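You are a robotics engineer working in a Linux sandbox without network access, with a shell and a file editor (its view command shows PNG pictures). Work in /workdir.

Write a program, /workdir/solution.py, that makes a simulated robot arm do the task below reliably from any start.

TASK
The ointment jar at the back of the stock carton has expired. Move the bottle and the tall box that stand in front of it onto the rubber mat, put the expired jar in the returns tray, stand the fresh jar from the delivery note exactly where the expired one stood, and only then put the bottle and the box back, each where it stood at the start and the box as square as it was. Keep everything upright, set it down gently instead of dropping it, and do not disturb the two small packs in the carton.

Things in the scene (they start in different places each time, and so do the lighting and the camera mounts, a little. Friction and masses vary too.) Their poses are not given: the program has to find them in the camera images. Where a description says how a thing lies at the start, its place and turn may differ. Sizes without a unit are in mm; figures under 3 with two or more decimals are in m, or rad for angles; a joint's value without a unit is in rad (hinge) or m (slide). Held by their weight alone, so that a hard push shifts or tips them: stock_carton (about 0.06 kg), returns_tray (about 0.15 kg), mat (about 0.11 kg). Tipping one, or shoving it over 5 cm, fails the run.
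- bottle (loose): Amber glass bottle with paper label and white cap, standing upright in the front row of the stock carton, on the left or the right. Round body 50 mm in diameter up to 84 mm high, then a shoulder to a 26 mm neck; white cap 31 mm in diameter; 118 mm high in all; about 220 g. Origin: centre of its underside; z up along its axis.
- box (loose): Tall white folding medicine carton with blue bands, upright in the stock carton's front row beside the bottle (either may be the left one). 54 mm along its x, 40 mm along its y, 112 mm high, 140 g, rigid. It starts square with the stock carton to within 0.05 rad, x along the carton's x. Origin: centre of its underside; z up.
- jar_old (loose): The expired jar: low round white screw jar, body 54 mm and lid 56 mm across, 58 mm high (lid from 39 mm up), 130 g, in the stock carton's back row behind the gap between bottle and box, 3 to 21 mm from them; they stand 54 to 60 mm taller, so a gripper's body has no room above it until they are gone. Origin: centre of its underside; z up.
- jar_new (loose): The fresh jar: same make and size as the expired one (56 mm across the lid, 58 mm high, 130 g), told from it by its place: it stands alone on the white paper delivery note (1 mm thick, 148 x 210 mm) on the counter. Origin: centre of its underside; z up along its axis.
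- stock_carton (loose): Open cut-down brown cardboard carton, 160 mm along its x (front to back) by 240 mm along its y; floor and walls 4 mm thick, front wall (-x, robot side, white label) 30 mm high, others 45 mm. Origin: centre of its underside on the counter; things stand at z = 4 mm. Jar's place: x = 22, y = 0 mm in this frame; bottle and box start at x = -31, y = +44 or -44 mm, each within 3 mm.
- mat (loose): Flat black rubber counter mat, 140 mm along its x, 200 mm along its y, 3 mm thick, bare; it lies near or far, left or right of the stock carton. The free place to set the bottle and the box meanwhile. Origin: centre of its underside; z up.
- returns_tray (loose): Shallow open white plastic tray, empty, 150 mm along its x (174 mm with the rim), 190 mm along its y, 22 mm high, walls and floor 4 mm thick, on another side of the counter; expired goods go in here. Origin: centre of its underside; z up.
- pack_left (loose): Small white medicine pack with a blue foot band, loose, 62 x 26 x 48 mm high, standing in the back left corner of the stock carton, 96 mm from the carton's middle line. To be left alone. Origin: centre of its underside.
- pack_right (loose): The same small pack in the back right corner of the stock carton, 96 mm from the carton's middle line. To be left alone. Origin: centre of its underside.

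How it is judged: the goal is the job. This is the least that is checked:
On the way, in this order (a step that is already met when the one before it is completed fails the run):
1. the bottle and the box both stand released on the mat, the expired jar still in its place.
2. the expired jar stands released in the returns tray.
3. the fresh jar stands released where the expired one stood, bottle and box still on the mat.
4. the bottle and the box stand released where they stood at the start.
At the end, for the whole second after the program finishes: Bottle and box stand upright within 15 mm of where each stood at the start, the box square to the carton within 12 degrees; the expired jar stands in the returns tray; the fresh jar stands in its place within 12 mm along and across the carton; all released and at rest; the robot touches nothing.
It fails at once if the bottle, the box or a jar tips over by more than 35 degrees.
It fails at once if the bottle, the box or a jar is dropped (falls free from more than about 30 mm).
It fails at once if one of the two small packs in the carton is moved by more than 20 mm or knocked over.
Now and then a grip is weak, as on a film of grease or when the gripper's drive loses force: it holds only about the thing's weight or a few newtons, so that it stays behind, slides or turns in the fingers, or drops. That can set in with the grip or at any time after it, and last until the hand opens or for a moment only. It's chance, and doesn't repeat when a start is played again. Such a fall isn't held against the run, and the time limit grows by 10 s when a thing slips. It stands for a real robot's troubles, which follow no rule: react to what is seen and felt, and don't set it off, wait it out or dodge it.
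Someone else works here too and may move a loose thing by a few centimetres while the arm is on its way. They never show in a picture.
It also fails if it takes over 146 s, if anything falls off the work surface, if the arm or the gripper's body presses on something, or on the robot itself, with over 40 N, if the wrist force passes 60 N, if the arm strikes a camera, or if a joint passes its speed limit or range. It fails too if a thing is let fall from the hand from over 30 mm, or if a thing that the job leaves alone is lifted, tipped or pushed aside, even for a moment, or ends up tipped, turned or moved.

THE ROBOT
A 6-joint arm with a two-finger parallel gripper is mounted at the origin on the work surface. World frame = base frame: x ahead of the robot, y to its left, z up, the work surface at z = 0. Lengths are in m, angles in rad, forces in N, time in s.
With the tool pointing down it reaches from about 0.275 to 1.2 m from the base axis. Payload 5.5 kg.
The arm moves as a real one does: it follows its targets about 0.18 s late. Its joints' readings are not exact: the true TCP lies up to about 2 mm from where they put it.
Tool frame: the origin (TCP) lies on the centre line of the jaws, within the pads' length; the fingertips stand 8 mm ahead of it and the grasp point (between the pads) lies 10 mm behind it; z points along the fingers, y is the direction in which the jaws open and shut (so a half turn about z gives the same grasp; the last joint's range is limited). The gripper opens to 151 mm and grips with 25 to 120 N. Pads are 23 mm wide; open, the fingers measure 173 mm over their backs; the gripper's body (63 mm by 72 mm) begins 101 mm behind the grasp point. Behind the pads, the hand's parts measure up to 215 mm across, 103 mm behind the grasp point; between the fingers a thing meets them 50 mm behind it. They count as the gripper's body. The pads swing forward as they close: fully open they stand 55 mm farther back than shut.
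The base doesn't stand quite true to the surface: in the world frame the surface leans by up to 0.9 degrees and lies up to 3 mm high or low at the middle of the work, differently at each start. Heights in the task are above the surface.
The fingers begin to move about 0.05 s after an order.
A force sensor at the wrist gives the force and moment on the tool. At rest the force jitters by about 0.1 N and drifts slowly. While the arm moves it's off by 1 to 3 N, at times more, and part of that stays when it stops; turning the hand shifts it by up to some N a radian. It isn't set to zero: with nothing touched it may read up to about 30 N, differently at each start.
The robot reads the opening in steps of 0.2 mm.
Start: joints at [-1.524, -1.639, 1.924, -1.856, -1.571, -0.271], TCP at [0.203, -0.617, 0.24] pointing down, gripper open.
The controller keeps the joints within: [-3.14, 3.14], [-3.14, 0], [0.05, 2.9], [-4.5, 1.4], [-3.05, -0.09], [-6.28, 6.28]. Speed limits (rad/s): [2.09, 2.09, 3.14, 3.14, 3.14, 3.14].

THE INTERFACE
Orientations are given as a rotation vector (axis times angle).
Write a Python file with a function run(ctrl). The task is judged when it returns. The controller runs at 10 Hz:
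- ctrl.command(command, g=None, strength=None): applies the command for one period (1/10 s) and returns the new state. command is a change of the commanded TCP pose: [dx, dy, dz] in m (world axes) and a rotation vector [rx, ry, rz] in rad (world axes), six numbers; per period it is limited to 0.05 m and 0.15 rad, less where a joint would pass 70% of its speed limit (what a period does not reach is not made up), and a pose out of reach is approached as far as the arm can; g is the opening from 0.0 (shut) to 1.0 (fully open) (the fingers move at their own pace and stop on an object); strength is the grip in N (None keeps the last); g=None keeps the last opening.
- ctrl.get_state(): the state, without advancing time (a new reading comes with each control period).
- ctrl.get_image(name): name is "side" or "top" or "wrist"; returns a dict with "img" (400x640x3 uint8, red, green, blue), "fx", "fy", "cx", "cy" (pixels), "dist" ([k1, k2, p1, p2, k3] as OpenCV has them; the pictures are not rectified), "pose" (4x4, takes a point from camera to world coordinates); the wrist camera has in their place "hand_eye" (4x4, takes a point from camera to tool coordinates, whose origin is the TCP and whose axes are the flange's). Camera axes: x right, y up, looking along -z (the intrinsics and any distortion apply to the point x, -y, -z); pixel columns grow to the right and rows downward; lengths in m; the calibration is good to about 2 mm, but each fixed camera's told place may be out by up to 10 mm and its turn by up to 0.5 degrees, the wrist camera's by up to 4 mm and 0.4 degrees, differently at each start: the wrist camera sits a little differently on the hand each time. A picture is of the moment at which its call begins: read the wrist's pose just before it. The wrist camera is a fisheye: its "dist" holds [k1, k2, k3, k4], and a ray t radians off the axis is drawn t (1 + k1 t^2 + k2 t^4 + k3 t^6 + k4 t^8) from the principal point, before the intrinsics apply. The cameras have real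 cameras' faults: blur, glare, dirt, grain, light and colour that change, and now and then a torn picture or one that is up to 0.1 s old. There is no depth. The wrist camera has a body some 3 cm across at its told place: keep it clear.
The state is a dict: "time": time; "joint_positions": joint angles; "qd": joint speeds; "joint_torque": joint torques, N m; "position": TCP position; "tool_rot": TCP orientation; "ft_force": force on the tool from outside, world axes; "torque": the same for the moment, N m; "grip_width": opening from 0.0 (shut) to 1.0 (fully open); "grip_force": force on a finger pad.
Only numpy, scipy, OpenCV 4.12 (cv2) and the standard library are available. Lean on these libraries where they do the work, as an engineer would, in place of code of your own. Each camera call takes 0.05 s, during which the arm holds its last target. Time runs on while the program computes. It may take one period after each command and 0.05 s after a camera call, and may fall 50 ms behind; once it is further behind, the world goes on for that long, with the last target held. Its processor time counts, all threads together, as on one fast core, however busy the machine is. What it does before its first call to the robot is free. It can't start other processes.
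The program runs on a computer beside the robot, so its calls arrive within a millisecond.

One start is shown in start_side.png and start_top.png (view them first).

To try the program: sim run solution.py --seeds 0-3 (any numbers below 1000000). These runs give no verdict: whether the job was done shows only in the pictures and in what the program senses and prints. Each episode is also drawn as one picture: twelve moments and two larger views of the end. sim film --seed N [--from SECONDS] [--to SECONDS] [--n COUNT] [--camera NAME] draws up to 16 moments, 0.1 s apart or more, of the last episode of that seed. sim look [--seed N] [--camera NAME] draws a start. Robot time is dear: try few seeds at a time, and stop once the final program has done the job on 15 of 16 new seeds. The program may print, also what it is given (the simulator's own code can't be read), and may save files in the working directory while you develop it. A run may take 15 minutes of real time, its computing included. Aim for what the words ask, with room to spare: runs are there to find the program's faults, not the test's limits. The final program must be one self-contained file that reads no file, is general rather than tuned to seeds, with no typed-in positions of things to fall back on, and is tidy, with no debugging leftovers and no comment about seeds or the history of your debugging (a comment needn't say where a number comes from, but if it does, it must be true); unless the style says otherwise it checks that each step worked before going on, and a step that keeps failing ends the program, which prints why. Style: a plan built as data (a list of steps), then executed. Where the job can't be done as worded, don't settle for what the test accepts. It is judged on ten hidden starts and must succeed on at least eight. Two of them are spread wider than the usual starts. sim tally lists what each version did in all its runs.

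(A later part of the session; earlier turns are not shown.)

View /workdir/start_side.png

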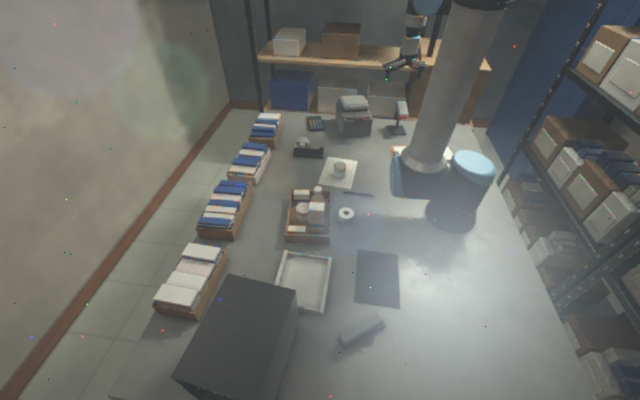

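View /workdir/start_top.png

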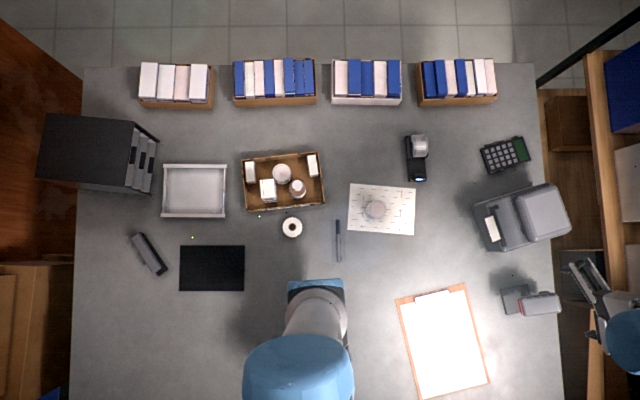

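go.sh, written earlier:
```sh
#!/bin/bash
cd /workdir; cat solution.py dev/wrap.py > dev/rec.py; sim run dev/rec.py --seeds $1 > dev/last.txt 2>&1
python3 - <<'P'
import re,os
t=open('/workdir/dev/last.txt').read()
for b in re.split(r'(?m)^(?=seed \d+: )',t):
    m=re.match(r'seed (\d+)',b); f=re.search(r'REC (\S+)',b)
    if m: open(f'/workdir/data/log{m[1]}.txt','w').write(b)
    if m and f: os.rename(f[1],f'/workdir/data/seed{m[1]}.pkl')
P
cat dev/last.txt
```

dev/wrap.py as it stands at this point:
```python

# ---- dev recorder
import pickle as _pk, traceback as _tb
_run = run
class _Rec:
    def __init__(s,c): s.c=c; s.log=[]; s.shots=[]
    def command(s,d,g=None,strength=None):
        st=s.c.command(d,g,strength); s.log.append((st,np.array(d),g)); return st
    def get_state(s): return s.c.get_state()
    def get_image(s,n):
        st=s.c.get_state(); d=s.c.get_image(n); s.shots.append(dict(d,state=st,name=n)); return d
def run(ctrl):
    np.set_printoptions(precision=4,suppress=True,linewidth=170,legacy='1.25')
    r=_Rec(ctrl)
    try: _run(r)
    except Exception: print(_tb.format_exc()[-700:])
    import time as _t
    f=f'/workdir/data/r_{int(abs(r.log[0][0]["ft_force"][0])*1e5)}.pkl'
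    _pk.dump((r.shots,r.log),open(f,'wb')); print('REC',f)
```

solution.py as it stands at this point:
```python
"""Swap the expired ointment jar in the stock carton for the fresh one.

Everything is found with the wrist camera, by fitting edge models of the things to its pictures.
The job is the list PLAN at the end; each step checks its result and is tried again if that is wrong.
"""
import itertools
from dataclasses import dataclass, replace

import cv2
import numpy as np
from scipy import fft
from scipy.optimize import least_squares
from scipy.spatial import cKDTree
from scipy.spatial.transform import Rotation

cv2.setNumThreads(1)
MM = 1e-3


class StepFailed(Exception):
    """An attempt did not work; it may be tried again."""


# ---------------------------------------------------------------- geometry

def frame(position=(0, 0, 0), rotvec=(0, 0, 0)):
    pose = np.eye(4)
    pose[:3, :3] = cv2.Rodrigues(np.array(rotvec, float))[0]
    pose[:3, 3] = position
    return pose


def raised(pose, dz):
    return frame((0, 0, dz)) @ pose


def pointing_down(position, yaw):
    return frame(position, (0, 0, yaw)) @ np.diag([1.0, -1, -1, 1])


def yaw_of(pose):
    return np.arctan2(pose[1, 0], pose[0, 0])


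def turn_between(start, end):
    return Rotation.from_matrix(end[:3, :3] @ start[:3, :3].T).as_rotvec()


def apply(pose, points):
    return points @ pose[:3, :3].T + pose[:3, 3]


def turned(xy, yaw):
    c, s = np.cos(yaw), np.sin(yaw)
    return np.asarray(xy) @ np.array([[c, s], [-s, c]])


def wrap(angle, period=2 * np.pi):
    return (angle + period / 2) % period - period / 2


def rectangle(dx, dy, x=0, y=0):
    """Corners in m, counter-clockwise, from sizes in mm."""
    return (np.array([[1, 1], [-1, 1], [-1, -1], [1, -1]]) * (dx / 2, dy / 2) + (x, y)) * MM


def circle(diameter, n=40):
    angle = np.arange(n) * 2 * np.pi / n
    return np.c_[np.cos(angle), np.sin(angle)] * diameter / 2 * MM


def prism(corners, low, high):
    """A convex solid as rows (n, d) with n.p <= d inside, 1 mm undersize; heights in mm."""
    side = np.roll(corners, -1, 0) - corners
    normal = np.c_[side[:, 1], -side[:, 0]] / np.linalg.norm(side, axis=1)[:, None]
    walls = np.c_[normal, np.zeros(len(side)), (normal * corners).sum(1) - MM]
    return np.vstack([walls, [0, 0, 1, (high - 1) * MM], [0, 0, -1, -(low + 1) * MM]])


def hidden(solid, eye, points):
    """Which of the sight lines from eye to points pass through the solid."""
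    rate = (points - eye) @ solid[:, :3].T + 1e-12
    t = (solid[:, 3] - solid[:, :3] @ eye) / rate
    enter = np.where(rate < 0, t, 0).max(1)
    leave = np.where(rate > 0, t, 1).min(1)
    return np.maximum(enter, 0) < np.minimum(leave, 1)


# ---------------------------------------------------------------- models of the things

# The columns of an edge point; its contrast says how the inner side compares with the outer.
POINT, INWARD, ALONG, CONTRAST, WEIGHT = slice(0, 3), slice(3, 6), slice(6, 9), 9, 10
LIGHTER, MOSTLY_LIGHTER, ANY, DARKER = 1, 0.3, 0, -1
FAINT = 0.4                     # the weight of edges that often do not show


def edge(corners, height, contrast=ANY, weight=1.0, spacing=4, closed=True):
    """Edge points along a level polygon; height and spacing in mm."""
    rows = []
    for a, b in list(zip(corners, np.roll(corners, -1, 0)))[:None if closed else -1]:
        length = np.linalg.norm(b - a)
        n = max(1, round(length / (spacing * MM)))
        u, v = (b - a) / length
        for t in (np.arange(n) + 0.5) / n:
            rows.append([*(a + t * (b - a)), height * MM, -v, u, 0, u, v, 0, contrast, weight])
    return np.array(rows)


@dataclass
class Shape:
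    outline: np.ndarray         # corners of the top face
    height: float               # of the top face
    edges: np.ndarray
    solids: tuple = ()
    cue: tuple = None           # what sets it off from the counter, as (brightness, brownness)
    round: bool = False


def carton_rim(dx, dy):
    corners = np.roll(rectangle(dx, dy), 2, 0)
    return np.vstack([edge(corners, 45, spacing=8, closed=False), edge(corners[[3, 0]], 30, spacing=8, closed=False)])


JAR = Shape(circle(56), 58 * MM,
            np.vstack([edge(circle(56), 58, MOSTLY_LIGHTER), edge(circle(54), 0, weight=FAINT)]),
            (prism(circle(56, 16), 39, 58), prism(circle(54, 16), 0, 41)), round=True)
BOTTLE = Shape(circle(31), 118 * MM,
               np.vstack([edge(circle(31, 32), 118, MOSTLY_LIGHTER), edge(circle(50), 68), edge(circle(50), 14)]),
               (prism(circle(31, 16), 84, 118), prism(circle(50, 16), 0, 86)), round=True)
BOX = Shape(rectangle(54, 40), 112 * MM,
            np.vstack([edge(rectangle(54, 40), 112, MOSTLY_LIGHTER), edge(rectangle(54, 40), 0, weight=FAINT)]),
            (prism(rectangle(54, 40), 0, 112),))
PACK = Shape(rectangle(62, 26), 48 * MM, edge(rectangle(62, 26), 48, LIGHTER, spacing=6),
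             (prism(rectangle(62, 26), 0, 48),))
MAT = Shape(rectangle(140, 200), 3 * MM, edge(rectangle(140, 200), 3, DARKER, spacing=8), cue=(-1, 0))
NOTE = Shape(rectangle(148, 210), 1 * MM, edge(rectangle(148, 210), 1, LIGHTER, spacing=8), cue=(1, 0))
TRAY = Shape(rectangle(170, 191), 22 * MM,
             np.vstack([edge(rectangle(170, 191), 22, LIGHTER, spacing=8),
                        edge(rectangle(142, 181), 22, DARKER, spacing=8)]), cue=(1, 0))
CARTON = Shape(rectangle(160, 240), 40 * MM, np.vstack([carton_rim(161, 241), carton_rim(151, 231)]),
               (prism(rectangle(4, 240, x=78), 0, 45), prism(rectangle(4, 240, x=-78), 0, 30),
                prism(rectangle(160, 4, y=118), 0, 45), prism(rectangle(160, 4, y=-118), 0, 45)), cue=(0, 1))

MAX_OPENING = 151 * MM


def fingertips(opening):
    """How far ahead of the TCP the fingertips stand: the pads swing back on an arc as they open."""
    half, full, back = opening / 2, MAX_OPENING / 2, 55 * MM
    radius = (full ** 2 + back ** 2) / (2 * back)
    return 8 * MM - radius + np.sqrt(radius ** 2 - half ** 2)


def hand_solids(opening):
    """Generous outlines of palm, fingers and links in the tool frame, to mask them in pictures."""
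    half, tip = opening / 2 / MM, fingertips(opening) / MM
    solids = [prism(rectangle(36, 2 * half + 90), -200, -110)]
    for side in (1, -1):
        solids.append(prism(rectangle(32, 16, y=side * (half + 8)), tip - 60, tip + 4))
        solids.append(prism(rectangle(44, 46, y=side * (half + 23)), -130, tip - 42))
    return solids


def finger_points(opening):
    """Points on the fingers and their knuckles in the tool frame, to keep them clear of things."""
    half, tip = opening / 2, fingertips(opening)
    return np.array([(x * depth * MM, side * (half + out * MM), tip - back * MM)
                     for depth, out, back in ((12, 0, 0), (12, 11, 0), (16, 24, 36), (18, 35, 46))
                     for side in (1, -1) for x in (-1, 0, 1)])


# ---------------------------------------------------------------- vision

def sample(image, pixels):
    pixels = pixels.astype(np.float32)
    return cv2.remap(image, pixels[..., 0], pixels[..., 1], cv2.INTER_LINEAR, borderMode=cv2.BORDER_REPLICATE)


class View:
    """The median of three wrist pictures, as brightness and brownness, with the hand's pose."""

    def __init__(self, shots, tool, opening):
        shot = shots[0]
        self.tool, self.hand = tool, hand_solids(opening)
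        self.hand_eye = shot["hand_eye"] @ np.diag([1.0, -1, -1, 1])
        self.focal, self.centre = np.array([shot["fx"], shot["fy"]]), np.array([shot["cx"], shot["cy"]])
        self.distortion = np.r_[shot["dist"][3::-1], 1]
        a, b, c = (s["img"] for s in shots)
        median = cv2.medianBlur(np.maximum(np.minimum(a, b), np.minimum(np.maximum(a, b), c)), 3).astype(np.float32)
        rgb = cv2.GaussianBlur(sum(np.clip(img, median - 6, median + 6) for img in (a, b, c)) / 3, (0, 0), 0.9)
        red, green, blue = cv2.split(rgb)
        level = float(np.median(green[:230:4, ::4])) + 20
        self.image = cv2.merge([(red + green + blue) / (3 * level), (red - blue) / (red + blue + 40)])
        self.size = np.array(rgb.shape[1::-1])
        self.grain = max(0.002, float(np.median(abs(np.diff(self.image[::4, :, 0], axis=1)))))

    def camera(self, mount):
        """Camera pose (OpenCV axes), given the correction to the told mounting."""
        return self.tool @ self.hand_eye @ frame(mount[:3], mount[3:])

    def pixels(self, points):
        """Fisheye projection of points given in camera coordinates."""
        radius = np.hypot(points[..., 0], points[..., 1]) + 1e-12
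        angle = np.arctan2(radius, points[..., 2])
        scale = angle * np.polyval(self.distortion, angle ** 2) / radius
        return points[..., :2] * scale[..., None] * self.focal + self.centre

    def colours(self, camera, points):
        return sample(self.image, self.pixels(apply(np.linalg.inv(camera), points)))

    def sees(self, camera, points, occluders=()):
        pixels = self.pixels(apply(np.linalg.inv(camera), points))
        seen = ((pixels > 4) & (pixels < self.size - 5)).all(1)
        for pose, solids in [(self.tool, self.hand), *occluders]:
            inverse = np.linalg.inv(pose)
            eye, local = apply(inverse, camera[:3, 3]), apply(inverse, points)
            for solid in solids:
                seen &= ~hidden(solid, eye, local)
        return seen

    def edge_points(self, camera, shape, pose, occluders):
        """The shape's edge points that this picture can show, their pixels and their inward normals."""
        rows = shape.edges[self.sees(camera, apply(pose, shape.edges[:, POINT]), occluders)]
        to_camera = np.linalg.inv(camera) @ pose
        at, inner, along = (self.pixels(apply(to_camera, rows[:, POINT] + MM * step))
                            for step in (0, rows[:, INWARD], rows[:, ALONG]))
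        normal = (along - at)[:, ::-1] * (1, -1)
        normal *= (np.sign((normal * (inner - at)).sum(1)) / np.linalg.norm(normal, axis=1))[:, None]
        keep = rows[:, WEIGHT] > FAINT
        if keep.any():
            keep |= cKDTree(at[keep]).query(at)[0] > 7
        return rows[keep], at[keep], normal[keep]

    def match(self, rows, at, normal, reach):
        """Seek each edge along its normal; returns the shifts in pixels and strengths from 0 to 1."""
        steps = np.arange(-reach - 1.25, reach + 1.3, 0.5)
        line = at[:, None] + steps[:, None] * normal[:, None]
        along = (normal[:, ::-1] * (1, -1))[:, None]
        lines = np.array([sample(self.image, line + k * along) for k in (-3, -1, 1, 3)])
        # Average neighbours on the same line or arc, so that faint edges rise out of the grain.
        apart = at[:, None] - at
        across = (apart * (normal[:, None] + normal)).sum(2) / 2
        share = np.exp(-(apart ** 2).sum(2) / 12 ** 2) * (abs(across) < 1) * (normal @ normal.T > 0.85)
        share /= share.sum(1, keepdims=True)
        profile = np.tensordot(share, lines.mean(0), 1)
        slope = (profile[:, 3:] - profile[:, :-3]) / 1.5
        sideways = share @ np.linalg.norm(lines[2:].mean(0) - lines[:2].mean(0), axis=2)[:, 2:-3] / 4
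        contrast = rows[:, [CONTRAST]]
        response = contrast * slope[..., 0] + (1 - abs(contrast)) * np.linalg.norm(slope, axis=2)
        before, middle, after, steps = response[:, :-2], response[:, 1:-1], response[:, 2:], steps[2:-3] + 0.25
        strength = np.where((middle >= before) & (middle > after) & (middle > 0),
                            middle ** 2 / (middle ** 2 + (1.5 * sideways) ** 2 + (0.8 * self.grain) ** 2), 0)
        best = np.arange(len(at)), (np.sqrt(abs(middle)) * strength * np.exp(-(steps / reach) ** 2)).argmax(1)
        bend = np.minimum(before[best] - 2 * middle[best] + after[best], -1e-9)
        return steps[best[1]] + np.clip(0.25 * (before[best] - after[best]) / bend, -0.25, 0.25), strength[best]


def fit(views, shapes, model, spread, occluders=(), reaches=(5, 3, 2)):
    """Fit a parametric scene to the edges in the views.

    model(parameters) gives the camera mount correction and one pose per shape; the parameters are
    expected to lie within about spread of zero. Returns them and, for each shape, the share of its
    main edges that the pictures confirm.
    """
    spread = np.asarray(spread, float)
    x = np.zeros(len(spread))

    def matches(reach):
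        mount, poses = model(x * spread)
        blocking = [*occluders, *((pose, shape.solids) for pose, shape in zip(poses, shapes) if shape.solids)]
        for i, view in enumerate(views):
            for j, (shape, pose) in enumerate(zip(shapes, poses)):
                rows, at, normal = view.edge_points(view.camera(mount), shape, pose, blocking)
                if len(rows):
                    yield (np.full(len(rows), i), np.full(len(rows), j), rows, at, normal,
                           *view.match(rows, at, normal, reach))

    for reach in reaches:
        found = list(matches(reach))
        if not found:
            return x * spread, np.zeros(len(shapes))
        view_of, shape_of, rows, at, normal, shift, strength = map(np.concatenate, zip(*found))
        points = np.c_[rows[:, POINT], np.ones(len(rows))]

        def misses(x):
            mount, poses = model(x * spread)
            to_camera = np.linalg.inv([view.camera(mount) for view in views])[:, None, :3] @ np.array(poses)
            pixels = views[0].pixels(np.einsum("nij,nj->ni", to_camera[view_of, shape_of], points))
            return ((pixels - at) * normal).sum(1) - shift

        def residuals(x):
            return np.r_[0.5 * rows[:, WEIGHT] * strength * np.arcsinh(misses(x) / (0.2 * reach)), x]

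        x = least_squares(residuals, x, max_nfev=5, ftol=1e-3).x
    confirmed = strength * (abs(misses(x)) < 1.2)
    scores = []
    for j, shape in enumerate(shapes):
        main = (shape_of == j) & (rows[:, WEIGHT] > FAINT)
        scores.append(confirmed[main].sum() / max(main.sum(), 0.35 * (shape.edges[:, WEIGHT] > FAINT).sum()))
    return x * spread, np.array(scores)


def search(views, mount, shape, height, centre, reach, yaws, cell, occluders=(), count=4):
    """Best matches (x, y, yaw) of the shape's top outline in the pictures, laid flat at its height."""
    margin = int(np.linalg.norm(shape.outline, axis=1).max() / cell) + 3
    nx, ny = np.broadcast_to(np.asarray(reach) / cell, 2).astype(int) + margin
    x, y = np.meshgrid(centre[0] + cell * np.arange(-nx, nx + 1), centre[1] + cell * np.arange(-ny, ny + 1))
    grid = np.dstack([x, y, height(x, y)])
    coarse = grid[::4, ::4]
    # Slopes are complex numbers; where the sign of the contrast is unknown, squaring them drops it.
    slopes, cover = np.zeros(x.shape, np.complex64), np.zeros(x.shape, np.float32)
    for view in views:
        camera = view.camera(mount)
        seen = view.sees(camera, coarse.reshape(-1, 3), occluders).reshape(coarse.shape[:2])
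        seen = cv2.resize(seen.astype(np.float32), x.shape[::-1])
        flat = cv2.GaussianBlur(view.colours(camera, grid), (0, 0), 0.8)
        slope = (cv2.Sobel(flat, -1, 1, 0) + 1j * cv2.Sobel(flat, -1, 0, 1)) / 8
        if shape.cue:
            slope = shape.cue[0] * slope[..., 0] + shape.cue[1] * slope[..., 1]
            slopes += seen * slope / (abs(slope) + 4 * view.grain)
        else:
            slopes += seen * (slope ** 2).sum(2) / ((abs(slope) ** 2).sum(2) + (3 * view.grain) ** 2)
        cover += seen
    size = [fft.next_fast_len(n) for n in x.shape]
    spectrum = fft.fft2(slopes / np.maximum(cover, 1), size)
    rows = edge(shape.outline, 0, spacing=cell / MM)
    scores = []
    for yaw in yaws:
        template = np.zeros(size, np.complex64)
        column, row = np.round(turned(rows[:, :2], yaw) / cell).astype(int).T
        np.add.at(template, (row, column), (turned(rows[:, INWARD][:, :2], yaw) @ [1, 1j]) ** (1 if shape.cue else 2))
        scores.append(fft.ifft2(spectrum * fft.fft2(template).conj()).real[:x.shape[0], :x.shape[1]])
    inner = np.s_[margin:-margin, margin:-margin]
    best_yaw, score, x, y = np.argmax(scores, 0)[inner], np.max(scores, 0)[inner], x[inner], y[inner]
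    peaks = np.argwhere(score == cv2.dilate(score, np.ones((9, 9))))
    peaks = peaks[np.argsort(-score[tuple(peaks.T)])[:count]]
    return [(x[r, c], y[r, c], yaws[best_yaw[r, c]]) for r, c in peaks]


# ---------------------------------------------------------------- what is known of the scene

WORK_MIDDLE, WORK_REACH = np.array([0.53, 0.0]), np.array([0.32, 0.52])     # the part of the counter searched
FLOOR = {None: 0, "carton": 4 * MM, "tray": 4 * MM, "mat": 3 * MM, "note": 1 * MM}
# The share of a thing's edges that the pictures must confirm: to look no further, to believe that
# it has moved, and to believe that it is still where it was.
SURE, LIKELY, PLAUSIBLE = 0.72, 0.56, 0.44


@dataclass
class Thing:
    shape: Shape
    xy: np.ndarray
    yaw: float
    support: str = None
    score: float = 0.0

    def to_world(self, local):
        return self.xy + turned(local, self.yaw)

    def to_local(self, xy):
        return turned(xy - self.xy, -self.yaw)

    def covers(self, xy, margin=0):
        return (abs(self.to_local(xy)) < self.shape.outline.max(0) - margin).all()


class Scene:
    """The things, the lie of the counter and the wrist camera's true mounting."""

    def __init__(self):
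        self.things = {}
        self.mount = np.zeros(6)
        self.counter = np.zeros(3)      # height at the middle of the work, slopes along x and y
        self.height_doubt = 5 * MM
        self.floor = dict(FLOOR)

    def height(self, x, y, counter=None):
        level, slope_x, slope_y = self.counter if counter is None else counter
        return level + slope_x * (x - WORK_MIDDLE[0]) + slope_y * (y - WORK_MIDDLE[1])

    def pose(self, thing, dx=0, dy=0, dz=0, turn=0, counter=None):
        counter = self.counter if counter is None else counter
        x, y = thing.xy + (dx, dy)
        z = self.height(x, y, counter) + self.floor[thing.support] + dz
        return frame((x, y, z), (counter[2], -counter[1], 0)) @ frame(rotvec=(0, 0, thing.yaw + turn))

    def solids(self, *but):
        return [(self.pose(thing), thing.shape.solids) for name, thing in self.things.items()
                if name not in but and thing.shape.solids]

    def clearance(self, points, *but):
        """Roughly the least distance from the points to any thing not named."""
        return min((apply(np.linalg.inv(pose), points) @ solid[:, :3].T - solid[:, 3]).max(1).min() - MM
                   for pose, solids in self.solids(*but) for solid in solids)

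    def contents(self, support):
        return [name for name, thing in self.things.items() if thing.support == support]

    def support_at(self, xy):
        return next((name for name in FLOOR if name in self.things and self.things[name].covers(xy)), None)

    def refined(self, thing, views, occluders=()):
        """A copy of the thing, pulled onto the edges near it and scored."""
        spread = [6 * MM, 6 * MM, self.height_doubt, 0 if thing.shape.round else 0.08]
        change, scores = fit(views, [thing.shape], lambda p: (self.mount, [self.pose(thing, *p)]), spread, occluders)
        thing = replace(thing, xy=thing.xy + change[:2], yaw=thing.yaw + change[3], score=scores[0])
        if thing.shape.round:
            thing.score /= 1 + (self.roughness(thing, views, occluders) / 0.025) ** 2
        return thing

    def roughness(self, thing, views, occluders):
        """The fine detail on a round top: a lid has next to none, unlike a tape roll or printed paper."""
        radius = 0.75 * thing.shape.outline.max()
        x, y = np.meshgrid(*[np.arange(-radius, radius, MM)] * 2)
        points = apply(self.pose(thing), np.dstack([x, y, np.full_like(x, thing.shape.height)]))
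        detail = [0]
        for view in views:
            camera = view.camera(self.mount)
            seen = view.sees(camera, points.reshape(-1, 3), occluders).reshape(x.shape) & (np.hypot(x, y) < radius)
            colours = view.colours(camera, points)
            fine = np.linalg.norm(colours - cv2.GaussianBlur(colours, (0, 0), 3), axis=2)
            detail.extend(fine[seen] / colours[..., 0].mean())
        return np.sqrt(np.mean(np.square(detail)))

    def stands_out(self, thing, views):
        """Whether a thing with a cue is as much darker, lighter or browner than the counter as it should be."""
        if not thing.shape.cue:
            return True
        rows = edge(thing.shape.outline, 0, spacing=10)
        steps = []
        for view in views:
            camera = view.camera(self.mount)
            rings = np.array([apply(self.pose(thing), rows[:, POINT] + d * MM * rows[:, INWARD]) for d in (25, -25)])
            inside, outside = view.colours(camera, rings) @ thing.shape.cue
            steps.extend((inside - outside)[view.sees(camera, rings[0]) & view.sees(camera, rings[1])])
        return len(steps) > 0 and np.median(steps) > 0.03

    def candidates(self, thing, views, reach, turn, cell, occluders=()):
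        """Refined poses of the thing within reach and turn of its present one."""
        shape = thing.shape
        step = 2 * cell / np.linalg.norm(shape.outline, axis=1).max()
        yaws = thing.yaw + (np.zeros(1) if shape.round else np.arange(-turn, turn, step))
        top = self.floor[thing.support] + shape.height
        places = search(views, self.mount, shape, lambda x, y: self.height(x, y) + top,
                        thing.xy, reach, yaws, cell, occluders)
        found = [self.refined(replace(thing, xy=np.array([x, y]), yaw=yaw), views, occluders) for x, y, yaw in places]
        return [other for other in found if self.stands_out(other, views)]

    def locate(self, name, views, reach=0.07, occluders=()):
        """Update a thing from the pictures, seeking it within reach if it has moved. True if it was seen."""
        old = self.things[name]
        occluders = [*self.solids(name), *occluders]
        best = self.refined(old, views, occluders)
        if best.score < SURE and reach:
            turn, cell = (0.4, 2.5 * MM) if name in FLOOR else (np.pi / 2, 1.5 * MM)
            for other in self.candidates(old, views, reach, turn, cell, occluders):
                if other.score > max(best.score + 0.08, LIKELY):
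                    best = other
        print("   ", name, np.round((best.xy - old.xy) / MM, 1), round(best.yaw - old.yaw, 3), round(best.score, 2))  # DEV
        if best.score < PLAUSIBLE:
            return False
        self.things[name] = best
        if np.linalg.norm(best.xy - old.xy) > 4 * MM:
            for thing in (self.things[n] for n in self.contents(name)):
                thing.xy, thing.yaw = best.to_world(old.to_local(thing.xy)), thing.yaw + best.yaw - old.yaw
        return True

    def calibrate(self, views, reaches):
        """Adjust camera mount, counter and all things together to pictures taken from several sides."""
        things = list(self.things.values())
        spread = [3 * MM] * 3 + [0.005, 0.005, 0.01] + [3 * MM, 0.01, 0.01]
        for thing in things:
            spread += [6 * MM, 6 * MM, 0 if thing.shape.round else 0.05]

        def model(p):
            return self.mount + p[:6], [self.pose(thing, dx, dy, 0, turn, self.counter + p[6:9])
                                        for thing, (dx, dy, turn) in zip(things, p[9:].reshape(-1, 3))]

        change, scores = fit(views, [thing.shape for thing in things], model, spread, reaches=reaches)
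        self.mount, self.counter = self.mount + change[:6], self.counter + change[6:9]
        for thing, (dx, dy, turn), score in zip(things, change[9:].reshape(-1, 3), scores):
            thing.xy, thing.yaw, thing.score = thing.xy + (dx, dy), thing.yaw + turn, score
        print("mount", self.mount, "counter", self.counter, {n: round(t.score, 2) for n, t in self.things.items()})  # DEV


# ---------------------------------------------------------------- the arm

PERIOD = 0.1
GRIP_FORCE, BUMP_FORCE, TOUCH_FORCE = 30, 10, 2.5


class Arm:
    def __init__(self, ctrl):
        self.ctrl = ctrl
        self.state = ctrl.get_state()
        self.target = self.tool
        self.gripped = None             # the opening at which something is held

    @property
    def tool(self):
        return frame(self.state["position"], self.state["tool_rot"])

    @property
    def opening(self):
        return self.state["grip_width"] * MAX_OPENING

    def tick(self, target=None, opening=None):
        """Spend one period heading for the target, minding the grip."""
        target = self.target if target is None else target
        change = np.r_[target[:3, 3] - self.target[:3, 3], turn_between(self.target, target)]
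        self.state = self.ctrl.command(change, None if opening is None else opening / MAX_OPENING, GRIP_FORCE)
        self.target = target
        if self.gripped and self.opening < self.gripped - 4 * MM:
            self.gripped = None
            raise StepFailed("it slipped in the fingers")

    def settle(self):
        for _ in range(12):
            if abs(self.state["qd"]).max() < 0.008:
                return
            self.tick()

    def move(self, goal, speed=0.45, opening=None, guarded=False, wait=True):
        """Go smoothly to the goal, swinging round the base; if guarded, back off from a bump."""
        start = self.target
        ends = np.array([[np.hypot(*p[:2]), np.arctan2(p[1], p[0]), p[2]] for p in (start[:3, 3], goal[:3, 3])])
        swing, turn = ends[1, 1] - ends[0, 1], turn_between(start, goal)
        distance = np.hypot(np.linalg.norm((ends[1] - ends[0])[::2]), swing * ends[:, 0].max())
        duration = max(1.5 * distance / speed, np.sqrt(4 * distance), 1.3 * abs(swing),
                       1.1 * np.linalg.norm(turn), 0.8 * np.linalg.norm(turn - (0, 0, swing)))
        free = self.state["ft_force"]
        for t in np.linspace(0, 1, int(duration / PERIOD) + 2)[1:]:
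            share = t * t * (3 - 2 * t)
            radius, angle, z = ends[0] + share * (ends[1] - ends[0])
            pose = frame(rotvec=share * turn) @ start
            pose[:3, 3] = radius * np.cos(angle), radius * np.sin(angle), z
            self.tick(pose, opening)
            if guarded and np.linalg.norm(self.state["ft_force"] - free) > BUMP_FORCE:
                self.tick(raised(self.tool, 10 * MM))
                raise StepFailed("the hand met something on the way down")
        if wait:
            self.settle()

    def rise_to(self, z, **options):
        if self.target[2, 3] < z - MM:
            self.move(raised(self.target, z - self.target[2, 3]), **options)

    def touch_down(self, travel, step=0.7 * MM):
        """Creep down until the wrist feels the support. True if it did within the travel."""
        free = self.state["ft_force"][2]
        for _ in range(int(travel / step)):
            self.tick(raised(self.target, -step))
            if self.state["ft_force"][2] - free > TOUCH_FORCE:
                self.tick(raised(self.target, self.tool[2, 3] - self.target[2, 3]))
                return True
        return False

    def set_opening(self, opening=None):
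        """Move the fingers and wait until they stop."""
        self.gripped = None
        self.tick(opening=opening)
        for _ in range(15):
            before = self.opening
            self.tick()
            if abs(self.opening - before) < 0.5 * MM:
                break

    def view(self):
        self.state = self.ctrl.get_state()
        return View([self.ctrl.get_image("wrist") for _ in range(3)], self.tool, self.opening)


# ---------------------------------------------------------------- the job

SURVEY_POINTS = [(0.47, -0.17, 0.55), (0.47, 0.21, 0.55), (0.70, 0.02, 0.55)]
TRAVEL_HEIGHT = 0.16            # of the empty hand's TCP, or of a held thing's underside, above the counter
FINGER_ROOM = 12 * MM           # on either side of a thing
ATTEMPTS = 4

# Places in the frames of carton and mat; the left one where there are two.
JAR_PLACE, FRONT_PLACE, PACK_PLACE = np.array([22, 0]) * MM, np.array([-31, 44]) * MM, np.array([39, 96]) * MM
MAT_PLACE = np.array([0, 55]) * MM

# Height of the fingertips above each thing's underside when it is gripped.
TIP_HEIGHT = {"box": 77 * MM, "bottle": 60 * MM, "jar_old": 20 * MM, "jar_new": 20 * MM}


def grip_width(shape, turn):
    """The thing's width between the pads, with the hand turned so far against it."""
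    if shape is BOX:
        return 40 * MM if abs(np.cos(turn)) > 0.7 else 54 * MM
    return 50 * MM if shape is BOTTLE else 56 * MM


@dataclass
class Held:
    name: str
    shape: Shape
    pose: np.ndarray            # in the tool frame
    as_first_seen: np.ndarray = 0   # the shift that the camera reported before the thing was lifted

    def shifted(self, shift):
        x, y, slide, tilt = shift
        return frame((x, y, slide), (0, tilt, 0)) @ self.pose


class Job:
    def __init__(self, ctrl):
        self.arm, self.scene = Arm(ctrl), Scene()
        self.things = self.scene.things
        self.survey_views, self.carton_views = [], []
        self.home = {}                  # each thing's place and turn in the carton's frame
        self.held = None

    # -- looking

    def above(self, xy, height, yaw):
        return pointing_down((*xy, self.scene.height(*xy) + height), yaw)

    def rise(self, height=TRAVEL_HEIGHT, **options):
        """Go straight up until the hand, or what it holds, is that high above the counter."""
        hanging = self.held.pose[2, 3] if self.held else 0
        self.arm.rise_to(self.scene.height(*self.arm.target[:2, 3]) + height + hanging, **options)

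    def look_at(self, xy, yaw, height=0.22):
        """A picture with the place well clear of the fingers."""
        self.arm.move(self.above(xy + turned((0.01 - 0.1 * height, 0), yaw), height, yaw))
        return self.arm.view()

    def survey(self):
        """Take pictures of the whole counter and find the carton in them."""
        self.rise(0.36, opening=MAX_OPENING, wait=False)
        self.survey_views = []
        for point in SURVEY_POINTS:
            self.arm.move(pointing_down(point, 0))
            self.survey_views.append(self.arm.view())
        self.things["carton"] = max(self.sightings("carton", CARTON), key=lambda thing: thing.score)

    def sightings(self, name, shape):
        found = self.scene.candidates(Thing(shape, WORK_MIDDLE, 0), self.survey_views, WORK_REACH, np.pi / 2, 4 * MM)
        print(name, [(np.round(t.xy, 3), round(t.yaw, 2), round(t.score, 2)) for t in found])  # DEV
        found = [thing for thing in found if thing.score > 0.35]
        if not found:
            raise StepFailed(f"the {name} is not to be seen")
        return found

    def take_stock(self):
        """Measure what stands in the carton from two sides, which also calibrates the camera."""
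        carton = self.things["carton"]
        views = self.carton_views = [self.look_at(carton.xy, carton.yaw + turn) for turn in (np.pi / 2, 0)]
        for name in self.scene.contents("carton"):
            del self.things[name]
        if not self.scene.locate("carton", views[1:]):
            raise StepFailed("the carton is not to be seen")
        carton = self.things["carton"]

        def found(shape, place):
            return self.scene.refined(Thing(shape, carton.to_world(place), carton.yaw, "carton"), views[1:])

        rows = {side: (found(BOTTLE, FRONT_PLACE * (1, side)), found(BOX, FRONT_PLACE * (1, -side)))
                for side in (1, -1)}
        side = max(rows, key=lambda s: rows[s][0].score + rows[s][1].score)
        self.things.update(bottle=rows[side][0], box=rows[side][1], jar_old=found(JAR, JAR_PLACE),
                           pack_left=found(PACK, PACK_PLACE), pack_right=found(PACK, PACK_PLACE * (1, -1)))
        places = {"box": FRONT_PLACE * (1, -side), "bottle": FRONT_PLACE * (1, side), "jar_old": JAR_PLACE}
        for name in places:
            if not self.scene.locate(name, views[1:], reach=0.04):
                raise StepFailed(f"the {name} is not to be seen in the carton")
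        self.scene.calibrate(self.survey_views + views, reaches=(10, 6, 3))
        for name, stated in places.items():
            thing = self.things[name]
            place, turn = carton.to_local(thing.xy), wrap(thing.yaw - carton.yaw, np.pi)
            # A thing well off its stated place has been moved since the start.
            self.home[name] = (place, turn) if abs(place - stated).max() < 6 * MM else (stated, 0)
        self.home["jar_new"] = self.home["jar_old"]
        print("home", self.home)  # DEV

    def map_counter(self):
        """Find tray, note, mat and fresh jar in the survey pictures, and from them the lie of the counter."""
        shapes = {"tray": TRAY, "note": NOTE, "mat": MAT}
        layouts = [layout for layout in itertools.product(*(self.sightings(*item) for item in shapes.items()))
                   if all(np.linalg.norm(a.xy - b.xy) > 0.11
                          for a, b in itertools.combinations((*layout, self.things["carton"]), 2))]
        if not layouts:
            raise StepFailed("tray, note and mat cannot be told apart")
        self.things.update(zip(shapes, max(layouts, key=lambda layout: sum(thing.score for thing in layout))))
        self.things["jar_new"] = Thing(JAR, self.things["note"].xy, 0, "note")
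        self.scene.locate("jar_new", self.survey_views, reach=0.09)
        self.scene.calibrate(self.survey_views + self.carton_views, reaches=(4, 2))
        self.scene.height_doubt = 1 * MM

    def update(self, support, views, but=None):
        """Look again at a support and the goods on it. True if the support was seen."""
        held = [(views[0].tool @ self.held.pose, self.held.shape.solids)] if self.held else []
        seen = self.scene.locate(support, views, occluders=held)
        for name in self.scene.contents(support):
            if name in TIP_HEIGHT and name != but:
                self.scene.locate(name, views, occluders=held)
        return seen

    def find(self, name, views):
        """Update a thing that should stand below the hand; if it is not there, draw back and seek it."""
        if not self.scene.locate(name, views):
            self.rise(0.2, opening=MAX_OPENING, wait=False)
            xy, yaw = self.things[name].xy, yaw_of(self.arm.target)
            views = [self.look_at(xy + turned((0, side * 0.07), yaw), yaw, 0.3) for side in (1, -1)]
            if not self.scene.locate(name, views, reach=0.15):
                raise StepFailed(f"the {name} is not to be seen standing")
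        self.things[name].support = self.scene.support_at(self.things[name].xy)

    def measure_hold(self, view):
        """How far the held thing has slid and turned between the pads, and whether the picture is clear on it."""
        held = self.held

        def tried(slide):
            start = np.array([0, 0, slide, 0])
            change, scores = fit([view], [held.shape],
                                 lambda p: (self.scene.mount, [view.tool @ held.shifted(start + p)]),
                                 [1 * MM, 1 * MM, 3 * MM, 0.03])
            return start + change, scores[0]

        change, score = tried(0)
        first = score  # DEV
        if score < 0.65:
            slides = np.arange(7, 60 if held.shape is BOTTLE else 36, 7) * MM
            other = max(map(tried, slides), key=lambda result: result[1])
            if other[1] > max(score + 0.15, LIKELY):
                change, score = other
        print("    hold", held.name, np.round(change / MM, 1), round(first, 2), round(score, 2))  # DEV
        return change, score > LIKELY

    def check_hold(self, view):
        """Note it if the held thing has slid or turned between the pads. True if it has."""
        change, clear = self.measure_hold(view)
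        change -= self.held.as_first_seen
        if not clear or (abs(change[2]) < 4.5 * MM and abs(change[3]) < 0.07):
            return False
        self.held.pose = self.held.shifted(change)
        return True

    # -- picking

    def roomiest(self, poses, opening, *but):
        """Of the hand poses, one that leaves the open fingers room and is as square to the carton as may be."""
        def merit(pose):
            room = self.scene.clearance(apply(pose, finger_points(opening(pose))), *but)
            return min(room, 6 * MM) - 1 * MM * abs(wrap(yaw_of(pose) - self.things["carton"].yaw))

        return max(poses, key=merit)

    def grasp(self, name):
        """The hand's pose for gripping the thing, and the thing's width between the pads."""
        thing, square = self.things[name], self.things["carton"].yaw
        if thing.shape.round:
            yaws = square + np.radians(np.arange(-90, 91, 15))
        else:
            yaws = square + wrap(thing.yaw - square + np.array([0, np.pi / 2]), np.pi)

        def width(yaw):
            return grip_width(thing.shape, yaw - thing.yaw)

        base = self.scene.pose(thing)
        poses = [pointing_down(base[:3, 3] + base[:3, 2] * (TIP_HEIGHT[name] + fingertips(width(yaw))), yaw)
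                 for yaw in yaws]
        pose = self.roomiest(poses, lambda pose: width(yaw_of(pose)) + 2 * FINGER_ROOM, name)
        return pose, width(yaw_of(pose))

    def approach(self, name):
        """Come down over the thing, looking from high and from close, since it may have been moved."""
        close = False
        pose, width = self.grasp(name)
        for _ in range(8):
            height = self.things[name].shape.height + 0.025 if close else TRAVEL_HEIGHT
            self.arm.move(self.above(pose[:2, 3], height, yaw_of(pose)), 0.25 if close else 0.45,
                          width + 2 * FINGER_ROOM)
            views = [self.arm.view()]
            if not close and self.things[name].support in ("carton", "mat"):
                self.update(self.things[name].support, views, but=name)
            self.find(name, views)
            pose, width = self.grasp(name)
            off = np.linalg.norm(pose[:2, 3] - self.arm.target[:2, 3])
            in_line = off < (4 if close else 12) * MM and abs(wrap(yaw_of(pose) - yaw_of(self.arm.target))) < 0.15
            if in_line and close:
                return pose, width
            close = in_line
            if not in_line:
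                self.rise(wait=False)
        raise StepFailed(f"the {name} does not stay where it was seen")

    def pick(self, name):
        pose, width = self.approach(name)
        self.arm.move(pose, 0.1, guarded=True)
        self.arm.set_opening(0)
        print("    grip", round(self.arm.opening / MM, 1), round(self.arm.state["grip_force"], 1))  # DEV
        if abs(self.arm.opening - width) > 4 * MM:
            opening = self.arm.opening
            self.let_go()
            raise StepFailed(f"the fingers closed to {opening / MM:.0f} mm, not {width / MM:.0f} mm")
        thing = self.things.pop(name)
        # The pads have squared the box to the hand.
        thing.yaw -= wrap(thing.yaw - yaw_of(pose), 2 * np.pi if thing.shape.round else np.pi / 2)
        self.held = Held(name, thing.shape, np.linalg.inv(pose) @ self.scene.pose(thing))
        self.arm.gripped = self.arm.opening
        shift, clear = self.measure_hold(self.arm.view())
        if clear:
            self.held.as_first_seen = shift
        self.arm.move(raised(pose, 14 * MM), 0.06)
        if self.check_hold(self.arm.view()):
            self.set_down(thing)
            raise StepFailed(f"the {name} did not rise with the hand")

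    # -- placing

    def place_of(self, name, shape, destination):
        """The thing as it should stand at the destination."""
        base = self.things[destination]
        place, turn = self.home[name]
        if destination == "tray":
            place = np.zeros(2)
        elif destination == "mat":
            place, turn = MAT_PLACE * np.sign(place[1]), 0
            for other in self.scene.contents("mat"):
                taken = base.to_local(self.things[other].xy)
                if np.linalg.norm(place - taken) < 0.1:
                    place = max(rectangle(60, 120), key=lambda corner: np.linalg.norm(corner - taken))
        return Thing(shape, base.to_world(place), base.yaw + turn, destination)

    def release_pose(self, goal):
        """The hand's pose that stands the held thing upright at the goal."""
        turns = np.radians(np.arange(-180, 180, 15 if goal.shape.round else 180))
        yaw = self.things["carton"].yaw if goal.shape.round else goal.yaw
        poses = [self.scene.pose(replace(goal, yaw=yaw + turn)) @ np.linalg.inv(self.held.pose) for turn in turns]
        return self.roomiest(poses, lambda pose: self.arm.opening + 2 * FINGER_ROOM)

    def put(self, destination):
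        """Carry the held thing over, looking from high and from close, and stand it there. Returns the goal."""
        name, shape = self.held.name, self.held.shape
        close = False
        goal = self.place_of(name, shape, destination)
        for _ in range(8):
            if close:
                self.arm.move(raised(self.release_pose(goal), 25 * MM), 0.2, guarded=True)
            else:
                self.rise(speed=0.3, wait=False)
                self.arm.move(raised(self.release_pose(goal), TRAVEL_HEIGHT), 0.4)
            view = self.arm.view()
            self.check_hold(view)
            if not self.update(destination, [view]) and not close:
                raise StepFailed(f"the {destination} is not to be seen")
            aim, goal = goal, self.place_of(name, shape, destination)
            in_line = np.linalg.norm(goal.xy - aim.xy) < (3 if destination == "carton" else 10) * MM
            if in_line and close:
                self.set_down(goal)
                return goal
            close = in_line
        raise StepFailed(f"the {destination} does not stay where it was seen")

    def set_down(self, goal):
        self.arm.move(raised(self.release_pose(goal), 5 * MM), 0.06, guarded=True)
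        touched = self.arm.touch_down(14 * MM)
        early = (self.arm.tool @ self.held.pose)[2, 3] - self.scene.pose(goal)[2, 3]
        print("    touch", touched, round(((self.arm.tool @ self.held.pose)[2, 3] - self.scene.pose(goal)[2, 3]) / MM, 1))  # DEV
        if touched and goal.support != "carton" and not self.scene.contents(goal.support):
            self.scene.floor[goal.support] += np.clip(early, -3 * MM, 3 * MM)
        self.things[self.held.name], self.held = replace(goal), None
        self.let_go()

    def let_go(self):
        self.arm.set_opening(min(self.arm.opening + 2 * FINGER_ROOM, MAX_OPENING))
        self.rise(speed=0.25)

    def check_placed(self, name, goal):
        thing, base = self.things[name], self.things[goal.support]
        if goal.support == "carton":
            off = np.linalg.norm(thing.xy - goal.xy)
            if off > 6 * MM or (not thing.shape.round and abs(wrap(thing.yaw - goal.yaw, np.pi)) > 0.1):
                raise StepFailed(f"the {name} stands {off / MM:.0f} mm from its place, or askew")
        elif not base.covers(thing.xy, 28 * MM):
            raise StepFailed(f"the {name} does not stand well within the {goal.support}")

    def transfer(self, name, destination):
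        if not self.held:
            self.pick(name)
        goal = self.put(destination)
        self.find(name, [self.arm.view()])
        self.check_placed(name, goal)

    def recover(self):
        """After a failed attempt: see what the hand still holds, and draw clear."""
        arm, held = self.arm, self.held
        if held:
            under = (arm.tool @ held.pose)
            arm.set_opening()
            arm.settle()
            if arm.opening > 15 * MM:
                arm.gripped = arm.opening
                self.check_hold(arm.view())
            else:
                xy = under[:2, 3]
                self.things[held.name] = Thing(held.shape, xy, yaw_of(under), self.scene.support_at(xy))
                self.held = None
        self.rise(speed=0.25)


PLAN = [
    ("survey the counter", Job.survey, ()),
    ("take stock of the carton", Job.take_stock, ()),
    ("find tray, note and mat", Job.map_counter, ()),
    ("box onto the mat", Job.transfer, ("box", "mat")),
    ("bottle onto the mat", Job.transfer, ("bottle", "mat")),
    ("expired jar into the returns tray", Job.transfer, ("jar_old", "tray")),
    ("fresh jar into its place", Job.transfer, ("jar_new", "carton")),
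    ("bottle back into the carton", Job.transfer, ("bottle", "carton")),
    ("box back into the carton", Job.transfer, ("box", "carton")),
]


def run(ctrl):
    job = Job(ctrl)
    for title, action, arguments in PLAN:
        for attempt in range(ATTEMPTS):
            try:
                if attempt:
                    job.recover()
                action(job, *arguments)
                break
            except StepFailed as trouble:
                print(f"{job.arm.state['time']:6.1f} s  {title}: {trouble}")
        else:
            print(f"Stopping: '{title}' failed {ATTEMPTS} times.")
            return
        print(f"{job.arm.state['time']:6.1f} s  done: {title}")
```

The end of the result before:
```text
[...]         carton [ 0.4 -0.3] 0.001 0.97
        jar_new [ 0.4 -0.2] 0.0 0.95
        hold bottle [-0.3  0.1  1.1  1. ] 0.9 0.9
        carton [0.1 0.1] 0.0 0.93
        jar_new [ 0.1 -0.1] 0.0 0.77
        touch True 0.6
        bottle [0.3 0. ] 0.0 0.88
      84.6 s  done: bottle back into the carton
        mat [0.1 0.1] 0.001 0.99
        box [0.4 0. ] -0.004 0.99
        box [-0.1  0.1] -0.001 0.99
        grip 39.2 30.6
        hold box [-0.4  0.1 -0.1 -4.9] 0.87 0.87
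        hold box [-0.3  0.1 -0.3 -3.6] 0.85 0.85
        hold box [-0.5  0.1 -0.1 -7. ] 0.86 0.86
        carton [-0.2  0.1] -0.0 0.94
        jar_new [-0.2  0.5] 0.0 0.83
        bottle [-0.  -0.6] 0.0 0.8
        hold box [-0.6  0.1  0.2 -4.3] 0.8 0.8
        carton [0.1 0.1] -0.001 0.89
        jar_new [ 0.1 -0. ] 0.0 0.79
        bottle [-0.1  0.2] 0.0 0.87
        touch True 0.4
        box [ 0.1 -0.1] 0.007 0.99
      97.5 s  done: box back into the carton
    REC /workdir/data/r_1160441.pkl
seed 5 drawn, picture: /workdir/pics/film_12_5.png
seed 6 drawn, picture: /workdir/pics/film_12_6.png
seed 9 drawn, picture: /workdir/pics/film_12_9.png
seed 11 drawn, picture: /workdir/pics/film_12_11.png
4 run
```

```bash
cd /workdir; python3 - <<'E'
s=open('solution.py').read()
def R(a,b,n=1):
    global s
    assert s.count(a)>=1,a
    s=s.replace(a,b)
R("""        if thing.shape.round:
            thing.score /=""","""        if thing.shape is JAR:
            thing.score /=""")
R("""            fine = np.linalg.norm(colours - cv2.GaussianBlur(colours, (0, 0), 3), axis=2)
""","""            mask = seen.astype(np.float32)[..., None].repeat(2, 2)
            smooth = cv2.GaussianBlur(colours * mask, (0, 0), 3) / (cv2.GaussianBlur(mask, (0, 0), 3) + 1e-6)
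            fine = np.linalg.norm(colours - smooth, axis=2)
""")
R("The fine detail on a round top: a lid has","The fine detail on a jar's top: a lid has")
R("edge(circle(56), 58, MOSTLY_LIGHTER)","edge(circle(55.4), 58, MOSTLY_LIGHTER)")
R("""            self.find(name, views)
            pose, width = self.grasp(name)
            off = np.linalg.norm(pose[:2, 3] - self.arm.target[:2, 3])
            in_line = off < (4 if close else 12) * MM and abs(wrap(yaw_of(pose) - yaw_of(self.arm.target))) < 0.15
            if in_line and close:
                return pose, width
            close = in_line
            if not in_line:
                self.rise(wait=False)
""","""            stayed = self.find(name, views)
            aim, (pose, width) = pose, self.grasp(name)
            off = np.linalg.norm(pose[:2, 3] - aim[:2, 3])
            in_line = off < (4 if close else 12) * MM and abs(wrap(yaw_of(pose) - yaw_of(aim))) < 0.15
            if not stayed:
                self.arm.move(self.above(pose[:2, 3], TRAVEL_HEIGHT, yaw_of(pose)), opening=width + 2 * FINGER_ROOM)
            if in_line and close:
                return pose, width
            close = in_line
            if not in_line:
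                self.rise(wait=False)
""")
R("""        \"\"\"Update a thing that should stand below the hand; if it is not there, draw back and seek it.\"\"\"
        if not self.scene.locate(name, views):
""","""        \"\"\"Update a thing that should stand below the hand. False if the hand had to draw back to seek it.\"\"\"
        seen = self.scene.locate(name, views)
        if not seen:
""")
R("""        self.things[name].support = self.scene.support_at(self.things[name].xy)
""","""        self.things[name].support = self.scene.support_at(self.things[name].xy)
        return seen
""")
open('solution.py','w').write(s)
s=open('dev/wrap.py').read()
s=s.replace("s.log.append((st,np.array(d),g)); return st","s.log.append((st,np.array(d),g))\n        if st['time']>142: raise RuntimeError('dev stop')\n        return st")
open('dev/wrap.py','w').write(s)
s=open('go.sh').read()
s=s.replace("cat dev/last.txt","python3 dev/brief.py < dev/last.txt")
open('go.sh','w').write(s)
E
cat > dev/brief.py <<'E'
import sys,re
T=[]
for l in sys.stdin:
    l=l.rstrip().replace('array','')
    m=re.match(r'\s+(\w+) \[\s*(\S+)\s+(\S+?)\s*\] (\S+) (\S+)$',l)
    if m:
        if max(abs(float(m[2])),abs(float(m[3])))>2.5 or float(m[5])<0.6: print(l)
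        continue
    m=re.match(r'\s+hold \w+ \[(.*)\] (\S+) (\S+)$',l)
    if m:
        v=list(map(float,m[1].split()))
        if abs(v[2])>3.5 or abs(v[3])>35 or float(m[2])<0.58: print(l)
        continue
    m=re.match(r'\s+touch (\w+) (\S+)',l)
    if m and m[1]=='True' and abs(float(m[2]))<3: continue
    m=re.match(r'\s+grip (\S+) (\S+)',l)
    if m and float(m[2])>27: continue
    if re.match(r'\s+(carton|tray|note|mat) \[\(',l):
        sc=sorted((float(x) for x in re.findall(r', (\S+?)\)[,\]]',l)),reverse=True); T.append(f"{l.split()[0]} {sc[:2]}"); continue
    if re.match(r'\s+(home|REC|printed)',l) or 'drawn' in l: continue
    if l.strip().startswith('mount'):
        if 'tray' in l: print('   ',T,l.split('{')[0]); T=[]
        continue
    if 'done:' in l: l=l[:34]
    print(l.replace("(forces smoothed over 0.04 s; joint_speed as a share of its limit)",""))
E
./go.sh 0-3
```

```text
seed 0: ran (17.17 s, 3.92 s of it while the program computed)
  peaks : {'wrist_N': 1.7, 'joint_speed': 0.41}
Traceback (most recent call last):
  File "/workdir/dev/brief.py", line 19, in <module>
    sc=sorted((float(x) for x in re.findall(r', (\S+?)\)[,\]]',l)),reverse=True); T.append(f"{l.split()[0]} {sc[:2]}"); continue
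  File "/workdir/dev/brief.py", line 19, in <genexpr>
    sc=sorted((float(x) for x in re.findall(r', (\S+?)\)[,\]]',l)),reverse=True); T.append(f"{l.split()[0]} {sc[:2]}"); continue
               ~~~~~^^^
ValueError: could not convert string to float: '0.076]'
```

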